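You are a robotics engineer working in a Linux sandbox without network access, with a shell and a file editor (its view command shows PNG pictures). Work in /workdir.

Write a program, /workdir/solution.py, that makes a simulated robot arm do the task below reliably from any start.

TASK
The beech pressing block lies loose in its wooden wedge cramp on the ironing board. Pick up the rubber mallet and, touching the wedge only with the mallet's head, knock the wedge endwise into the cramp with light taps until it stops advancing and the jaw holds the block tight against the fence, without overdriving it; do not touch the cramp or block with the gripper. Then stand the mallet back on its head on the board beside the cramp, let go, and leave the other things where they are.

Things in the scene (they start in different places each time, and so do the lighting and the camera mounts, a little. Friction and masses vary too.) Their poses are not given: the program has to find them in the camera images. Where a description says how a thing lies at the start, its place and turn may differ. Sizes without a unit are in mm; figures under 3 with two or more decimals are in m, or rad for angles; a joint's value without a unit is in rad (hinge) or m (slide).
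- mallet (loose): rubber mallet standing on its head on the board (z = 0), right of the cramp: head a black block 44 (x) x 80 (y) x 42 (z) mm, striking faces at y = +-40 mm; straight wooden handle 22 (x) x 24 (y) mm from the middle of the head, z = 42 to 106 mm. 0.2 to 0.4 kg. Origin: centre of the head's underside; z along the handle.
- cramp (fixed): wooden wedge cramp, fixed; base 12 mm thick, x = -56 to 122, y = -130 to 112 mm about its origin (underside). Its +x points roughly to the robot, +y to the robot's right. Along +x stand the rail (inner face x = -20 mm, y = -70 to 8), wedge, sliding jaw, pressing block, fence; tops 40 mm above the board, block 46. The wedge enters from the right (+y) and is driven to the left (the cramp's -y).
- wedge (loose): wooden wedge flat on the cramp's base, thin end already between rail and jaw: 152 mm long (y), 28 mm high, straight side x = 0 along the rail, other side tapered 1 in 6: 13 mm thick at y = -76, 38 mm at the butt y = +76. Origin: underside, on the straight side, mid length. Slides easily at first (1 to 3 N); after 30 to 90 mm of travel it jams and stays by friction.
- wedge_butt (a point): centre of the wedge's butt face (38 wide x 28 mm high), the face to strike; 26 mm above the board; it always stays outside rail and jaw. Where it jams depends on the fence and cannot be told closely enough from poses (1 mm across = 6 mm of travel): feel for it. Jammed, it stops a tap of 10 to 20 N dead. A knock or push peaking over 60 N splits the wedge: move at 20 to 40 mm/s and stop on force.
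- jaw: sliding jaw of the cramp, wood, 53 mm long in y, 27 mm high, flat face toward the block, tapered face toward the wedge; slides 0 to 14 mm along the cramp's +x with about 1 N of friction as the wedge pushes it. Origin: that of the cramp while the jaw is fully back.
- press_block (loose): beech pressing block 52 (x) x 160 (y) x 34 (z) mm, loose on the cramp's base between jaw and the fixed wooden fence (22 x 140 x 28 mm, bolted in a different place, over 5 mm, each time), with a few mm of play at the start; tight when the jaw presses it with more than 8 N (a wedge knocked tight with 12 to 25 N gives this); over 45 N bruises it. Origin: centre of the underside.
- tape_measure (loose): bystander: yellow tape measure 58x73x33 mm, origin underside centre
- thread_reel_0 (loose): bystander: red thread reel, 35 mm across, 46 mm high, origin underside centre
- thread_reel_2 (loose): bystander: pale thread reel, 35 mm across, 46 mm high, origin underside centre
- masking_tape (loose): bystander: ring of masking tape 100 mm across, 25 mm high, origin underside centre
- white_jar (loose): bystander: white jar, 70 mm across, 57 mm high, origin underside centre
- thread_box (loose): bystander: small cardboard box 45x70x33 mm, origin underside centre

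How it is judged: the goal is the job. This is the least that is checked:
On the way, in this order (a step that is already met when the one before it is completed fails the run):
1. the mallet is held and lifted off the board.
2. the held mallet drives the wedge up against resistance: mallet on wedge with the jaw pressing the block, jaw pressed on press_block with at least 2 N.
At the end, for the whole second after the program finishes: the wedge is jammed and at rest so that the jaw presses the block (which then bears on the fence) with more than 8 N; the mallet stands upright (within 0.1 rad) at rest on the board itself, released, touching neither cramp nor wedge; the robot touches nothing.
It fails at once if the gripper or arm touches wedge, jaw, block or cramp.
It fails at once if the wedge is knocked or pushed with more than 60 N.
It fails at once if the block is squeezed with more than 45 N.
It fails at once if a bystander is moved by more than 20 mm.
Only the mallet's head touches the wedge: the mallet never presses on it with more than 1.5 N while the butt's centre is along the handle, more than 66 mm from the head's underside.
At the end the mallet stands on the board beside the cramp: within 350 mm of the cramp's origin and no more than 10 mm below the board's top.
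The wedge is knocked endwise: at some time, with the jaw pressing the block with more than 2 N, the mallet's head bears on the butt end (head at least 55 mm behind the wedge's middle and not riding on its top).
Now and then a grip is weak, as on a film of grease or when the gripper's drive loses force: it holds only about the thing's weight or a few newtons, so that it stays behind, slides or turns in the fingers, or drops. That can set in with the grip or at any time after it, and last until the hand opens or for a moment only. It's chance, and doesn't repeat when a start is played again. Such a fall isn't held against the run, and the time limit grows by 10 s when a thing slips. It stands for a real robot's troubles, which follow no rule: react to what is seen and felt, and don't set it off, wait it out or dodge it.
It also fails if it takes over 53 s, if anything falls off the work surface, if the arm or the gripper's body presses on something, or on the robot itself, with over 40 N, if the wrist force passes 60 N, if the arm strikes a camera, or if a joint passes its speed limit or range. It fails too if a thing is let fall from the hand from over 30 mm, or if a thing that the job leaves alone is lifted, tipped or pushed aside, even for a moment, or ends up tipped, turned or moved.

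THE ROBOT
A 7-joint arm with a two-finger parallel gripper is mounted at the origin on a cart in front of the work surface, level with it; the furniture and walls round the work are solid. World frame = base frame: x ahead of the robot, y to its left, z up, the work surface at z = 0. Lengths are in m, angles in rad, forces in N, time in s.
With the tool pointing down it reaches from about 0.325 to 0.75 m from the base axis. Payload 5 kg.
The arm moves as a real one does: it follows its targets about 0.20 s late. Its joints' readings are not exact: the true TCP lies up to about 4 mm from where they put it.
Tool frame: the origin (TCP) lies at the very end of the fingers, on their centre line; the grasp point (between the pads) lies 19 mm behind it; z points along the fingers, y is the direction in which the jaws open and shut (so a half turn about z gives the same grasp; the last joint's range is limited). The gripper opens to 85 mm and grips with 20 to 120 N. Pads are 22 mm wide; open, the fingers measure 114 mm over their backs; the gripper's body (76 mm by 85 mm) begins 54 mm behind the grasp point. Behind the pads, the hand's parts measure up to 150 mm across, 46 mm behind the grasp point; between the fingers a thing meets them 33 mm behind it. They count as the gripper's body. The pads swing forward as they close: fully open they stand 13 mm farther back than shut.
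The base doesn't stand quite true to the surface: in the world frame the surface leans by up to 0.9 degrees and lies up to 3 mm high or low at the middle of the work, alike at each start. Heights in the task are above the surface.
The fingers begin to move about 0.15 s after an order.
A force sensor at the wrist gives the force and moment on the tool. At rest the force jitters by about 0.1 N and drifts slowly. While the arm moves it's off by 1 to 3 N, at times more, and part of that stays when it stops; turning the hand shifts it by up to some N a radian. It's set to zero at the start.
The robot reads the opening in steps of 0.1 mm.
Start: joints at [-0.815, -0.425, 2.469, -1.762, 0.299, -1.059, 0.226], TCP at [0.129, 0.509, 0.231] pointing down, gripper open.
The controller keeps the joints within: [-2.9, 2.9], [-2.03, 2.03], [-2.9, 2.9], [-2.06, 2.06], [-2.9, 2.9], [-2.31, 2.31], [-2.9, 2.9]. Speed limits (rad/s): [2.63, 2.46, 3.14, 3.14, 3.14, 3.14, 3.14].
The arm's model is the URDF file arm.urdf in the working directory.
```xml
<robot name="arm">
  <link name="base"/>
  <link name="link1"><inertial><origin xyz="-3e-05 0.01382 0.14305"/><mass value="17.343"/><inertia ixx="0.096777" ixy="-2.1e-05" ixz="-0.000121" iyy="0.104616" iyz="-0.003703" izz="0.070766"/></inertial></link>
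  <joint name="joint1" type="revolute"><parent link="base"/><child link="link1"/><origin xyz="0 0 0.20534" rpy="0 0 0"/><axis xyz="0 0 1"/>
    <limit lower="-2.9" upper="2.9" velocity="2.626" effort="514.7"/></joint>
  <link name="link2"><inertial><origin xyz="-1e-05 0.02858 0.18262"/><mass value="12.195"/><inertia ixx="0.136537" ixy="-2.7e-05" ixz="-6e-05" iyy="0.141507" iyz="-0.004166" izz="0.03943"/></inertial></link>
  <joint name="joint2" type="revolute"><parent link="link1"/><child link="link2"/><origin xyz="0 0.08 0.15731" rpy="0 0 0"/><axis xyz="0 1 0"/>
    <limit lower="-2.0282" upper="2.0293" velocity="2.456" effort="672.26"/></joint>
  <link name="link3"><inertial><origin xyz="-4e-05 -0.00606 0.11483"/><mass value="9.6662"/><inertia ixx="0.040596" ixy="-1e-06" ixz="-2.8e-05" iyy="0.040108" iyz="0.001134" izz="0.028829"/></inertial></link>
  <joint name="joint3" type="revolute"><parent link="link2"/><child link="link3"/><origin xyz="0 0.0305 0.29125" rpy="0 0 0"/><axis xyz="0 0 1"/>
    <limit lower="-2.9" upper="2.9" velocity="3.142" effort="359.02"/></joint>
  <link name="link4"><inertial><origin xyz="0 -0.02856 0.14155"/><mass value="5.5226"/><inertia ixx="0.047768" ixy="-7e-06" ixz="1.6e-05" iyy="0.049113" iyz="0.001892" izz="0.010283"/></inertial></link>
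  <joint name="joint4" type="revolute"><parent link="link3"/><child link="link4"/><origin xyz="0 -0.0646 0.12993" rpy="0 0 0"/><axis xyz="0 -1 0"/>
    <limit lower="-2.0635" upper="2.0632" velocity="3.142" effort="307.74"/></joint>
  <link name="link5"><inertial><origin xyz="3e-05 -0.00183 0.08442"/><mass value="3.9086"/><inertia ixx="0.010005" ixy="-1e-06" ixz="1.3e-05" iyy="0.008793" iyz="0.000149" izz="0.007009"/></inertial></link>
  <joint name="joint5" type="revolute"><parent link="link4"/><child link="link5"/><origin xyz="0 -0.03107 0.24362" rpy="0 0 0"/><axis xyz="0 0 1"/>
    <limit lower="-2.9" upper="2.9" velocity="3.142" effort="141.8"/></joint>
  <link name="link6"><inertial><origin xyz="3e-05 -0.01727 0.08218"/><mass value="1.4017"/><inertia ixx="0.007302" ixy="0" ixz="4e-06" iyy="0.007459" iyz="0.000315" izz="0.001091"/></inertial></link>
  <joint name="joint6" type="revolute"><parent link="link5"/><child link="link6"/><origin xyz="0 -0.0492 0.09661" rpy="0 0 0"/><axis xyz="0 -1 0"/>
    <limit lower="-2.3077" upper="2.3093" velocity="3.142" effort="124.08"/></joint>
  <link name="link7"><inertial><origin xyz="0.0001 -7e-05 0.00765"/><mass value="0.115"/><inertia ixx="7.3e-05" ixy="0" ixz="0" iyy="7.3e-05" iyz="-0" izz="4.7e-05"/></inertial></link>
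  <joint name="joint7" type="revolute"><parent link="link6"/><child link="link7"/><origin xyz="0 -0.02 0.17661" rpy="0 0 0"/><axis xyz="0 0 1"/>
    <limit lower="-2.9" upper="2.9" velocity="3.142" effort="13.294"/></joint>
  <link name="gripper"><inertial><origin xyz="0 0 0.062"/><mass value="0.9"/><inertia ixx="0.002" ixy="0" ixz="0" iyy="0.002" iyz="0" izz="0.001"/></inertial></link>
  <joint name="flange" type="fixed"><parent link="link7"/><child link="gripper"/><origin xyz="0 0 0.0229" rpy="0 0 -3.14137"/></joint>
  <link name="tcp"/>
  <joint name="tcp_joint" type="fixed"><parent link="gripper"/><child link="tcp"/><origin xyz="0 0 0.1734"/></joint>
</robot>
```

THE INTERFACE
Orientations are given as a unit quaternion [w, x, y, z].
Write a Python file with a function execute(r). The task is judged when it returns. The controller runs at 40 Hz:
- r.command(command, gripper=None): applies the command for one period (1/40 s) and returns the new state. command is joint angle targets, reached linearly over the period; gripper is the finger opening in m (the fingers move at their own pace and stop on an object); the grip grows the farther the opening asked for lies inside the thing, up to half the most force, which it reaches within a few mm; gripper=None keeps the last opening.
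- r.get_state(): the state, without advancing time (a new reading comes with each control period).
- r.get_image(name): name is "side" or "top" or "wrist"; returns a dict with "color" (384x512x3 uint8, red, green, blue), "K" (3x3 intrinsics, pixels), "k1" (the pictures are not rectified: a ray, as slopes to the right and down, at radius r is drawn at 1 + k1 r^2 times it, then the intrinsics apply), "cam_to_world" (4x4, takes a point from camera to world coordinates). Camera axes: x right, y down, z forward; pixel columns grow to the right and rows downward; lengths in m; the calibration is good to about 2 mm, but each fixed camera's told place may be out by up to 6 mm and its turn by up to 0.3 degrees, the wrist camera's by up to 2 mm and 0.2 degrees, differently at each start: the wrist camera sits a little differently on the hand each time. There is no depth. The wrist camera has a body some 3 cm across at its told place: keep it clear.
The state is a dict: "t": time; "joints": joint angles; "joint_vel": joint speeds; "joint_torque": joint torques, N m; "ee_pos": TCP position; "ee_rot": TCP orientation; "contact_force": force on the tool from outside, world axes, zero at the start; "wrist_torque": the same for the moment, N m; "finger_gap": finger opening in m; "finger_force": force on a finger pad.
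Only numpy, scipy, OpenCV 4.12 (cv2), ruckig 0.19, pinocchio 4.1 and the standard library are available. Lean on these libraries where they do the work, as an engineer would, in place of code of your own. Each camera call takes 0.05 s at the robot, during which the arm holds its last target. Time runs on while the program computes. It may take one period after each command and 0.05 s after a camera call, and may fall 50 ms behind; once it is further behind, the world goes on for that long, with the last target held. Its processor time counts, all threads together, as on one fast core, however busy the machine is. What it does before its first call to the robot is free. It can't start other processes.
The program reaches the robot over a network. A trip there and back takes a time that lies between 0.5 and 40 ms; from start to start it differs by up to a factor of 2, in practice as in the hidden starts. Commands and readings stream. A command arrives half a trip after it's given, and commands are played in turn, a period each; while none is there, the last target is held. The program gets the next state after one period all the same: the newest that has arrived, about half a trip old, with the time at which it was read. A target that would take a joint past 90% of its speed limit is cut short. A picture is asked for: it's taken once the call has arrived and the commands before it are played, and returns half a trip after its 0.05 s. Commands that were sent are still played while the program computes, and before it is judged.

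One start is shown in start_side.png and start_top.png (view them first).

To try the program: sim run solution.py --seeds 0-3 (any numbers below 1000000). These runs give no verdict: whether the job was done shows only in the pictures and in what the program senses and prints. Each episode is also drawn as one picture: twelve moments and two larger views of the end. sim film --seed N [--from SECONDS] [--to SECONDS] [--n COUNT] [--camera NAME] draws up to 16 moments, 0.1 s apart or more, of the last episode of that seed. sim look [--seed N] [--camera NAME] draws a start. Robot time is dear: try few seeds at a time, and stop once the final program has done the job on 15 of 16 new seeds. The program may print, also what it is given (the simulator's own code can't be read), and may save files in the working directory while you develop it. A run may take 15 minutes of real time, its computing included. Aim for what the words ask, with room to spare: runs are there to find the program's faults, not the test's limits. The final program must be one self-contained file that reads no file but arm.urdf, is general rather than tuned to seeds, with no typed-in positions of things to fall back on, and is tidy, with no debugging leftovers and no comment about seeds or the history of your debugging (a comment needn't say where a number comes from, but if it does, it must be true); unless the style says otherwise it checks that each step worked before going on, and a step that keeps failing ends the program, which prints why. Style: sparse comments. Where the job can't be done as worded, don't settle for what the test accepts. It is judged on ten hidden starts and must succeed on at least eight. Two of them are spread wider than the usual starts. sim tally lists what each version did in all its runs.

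View /workdir/start_side.png

View /workdir/start_top.png

```bash
cd /workdir; ls -la; sim --help; cat arm.urdf | head -5; nproc; python3 -V
```

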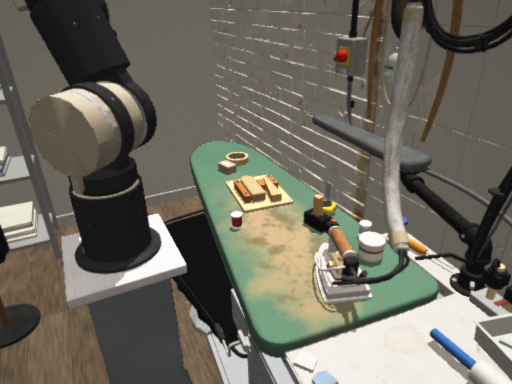

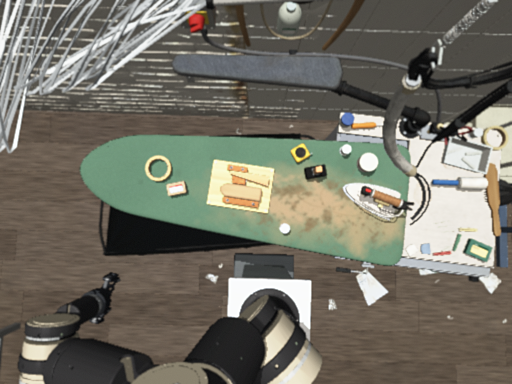

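```text
total 616
drwxr-xr-x  3 agent agent   4096 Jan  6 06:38 .
drwxr-xr-x 23 root  root    4096 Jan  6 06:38 ..
-rw-r--r--  1 agent agent   3500 Jan  1  1970 arm.urdf
drwxr-xr-x  2 agent agent   4096 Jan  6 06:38 pics
-rw-r--r--  1 agent agent 312206 Jan  1  1970 start_side.png
-rw-r--r--  1 agent agent 297848 Jan  1  1970 start_top.png
usage: sim [-h] {run,look,film,tally} ...

positional arguments:
  {run,look,film,tally}

options:
  -h, --help            show this help message and exit
<robot name="arm">
  <link name="base"/>
  <link name="link1"><inertial><origin xyz="-3e-05 0.01382 0.14305"/><mass value="17.343"/><inertia ixx="0.096777" ixy="-2.1e-05" ixz="-0.000121" iyy="0.104616" iyz="-0.003703" izz="0.070766"/></inertial></link>
  <joint name="joint1" type="revolute"><parent link="base"/><child link="link1"/><origin xyz="0 0 0.20534" rpy="0 0 0"/><axis xyz="0 0 1"/>
    <limit lower="-2.9" upper="2.9" velocity="2.626" effort="514.7"/></joint>
4
Python 3.13.15
```

```bash
cd /workdir; for c in run look film tally; do sim $c --help; done; ls pics; sim tally
```

```bash
cd /workdir; python3 -c "
import cv2
a=cv2.imread('start_top.png');print(a.shape)
cv2.imwrite('/tmp/a.png',cv2.resize(a[120:260,180:420],None,fx=5,fy=5,interpolation=cv2.INTER_CUBIC))
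a=cv2.imread('start_side.png')
cv2.imwrite('/tmp/b.png',cv2.resize(a[140:300,190:410],None,fx=5,fy=5,interpolation=cv2.INTER_CUBIC))
"
```

View /tmp/a.png

View /tmp/b.png

```text
usage: sim run [-h] [--seeds SEEDS] [--film] program

positional arguments:
  program

options:
  -h, --help     show this help message and exit
  --seeds SEEDS
  --film
usage: sim look [-h] [--seed SEED] [--camera CAMERA]

options:
  -h, --help       show this help message and exit
  --seed SEED
  --camera CAMERA
usage: sim film [-h] [--seed SEED] [--from START] [--to STOP] [--n N]
                [--camera CAMERA]

options:
  -h, --help       show this help message and exit
  --seed SEED
  --from START
  --to STOP
  --n N
  --camera CAMERA
usage: sim tally [-h] [program]

positional arguments:
  program

options:
  -h, --help  show this help message and exit
no runs yet
```

```text
(384, 512, 3)
```

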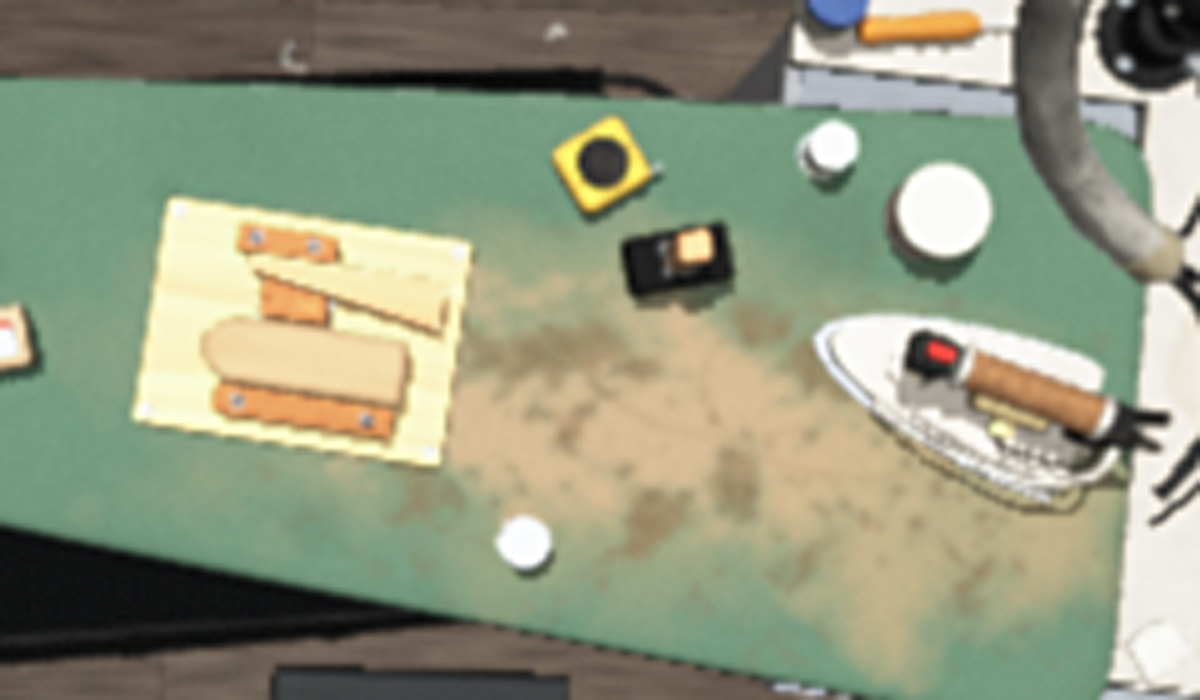

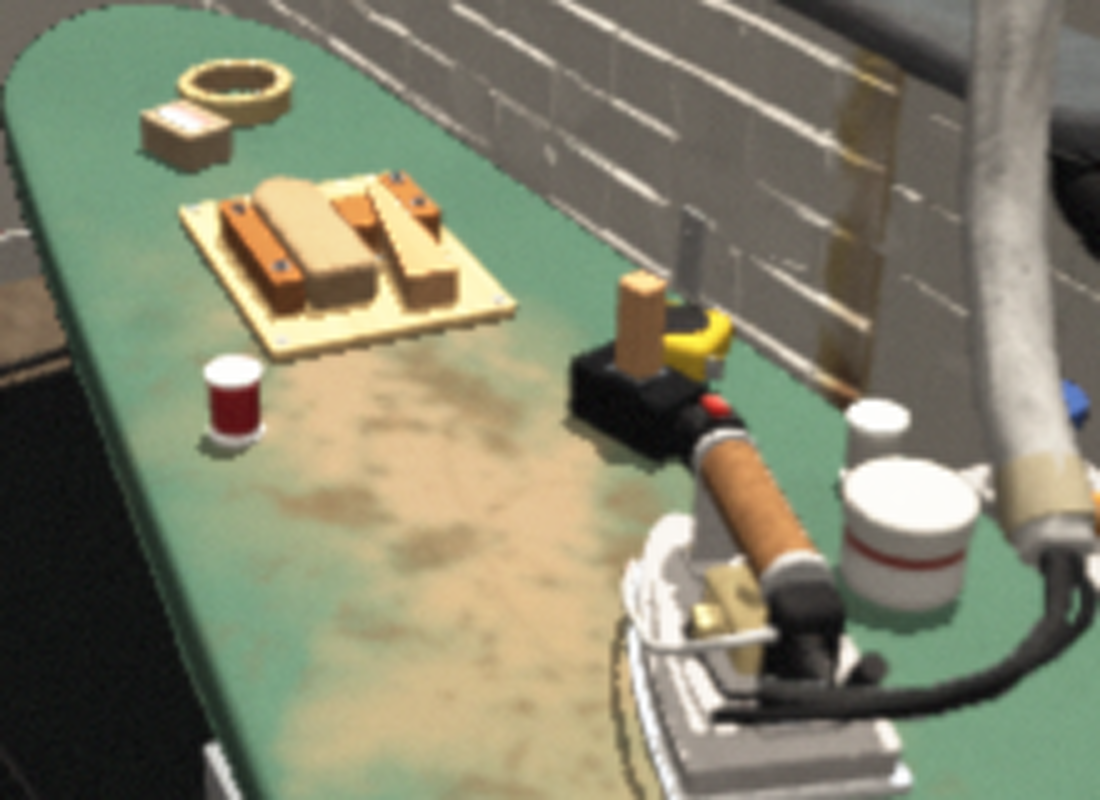

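```bash
cd /workdir; for s in 1 2 3 4 5 6; do sim look --seed $s --camera top; done; sim look --seed 1 --camera wrist; sim look --seed 1; ls pics
```

```text
picture: /workdir/pics/look_1.png
picture: /workdir/pics/look_2.png
picture: /workdir/pics/look_3.png
picture: /workdir/pics/look_4.png
picture: /workdir/pics/look_5.png
picture: /workdir/pics/look_6.png
picture: /workdir/pics/look_7.png
picture: /workdir/pics/look_8.png
look_1.png
look_2.png
look_3.png
look_4.png
look_5.png
look_6.png
look_7.png
look_8.png
```

```bash
cd /workdir; python3 -c "
import cv2,numpy as np
ims=[cv2.imread(f'pics/look_{i}.png') for i in range(1,9)]
print([i.shape for i in ims])
h=ims[0].shape[0]
cv2.imwrite('/tmp/a.png',np.vstack([np.hstack(ims[0:3]),np.hstack(ims[3:6])]))
"
```

View /tmp/a.png

View /workdir/pics/look_7.png

View /workdir/pics/look_8.png

```text
[(384, 512, 3), (384, 512, 3), (384, 512, 3), (384, 512, 3), (384, 512, 3), (384, 512, 3), (384, 512, 3), (384, 512, 3)]
```

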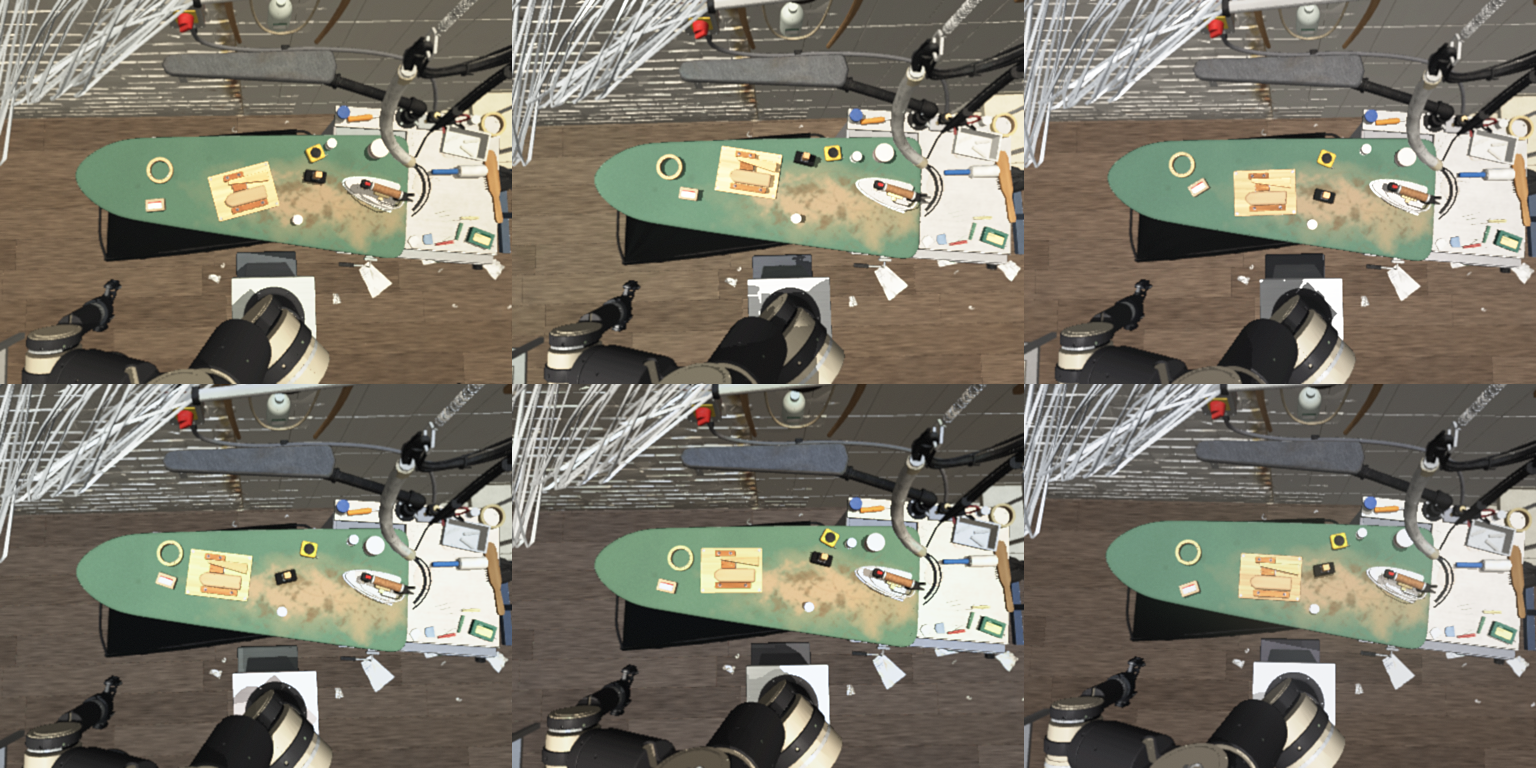

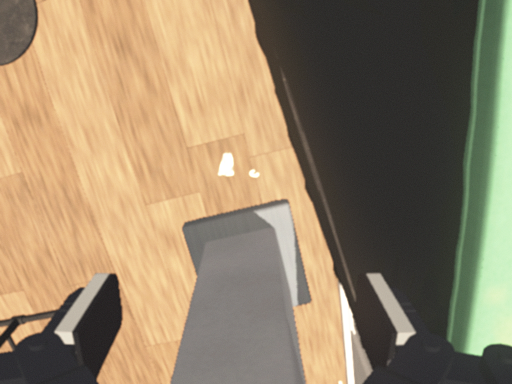

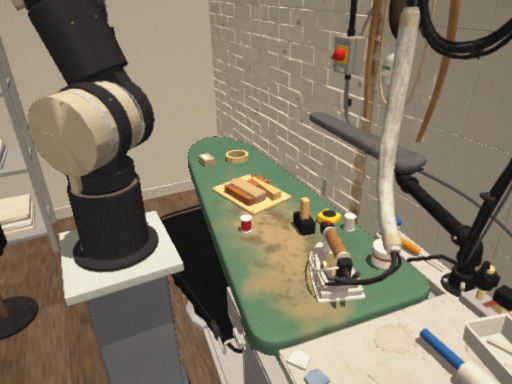

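```bash
mkdir -p /workdir/dev/data; cd /workdir; cat > dev/p0.py <<'E'
import numpy as np, pickle, time
def execute(r):
    np.set_printoptions(precision=4,suppress=True)
    s=r.get_state(); print(s)
    d={'s':s}
    for n in ('top','side','wrist'):
        im=r.get_image(n); d[n]=im
        print(n,im['K'],im['k1'],im['cam_to_world'],list(im.keys()),r.get_state()['t'])
    pickle.dump(d,open(f'/workdir/dev/data/p0_{time.time():.3f}.pkl','wb'))
E
sim run dev/p0.py --seeds 1; ls dev/data pics
```

```text
seed 1: ran (1.52 s)
  peaks (forces smoothed over 0.04 s; joint_speed as a share of its limit): {'wrist_N': 0.03, 'joint_speed': 0.0}
  printed:
    {'t': 0.0, 'joints': array([-0.8154, -0.4253,  2.4695, -1.7623,  0.2989, -1.0587,  0.2258]), 'joint_vel': array([-0.003 , -0.0001,  0.0036,  0.0031,  0.0021,  0.0021,  0.0018]), 'joint_torque': array([  0.4819,  54.5798, -14.0782,  27.2247,  -1.4261,   0.0203,
             0.0275]), 'ee_pos': array([0.1287, 0.5089, 0.2311]), 'ee_rot': array([ 0.0002,  0.7891,  0.6143, -0.0001]), 'contact_force': array([0., 0., 0.]), 'wrist_torque': array([ 0.0027, -0.0061,  0.0018]), 'finger_force': 0.0, 'finger_gap': 0.085422}
    top [[372.8438   0.     256.4082]
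     [  0.     372.8438 190.3801]
     [  0.       0.       1.    ]] 0.009032413981093229 [[-0.0193 -0.9974  0.0697  0.3805]
     [-0.9998  0.0189 -0.0063  0.0728]
     [ 0.005  -0.0698 -0.9975  1.4484]
     [ 0.      0.      0.      1.    ]] ['color', 'K', 'k1', 'cam_to_world'] 0.0667
    side [[390.3098   0.     259.5968]
     [  0.     390.3098 191.5763]
     [  0.       0.       1.    ]] 0.025981028144193483 [[ 0.892  -0.2157  0.3973 -0.0458]
     [-0.452  -0.4188  0.7876 -1.0278]
     [-0.0035 -0.8821 -0.4711  0.6731]
     [ 0.      0.      0.      1.    ]] ['color', 'K', 'k1', 'cam_to_world'] 0.1333
    wrist [[413.5328   0.     249.1112]
     [  0.     413.5328 195.292 ]
     [  0.       0.       1.    ]] -0.12619060743168636 [[ 0.9695 -0.2333 -0.0748  0.1508]
     [-0.245  -0.9225 -0.2983  0.5848]
     [ 0.0006  0.3075 -0.9515  0.3745]
     [ 0.      0.      0.      1.    ]] ['color', 'K', 'k1', 'cam_to_world'] 0.2083
1 run
dev/data:
p0_1799217583.909.pkl

pics:
look_1.png
look_2.png
look_3.png
look_4.png
look_5.png
look_6.png
look_7.png
look_8.png
```

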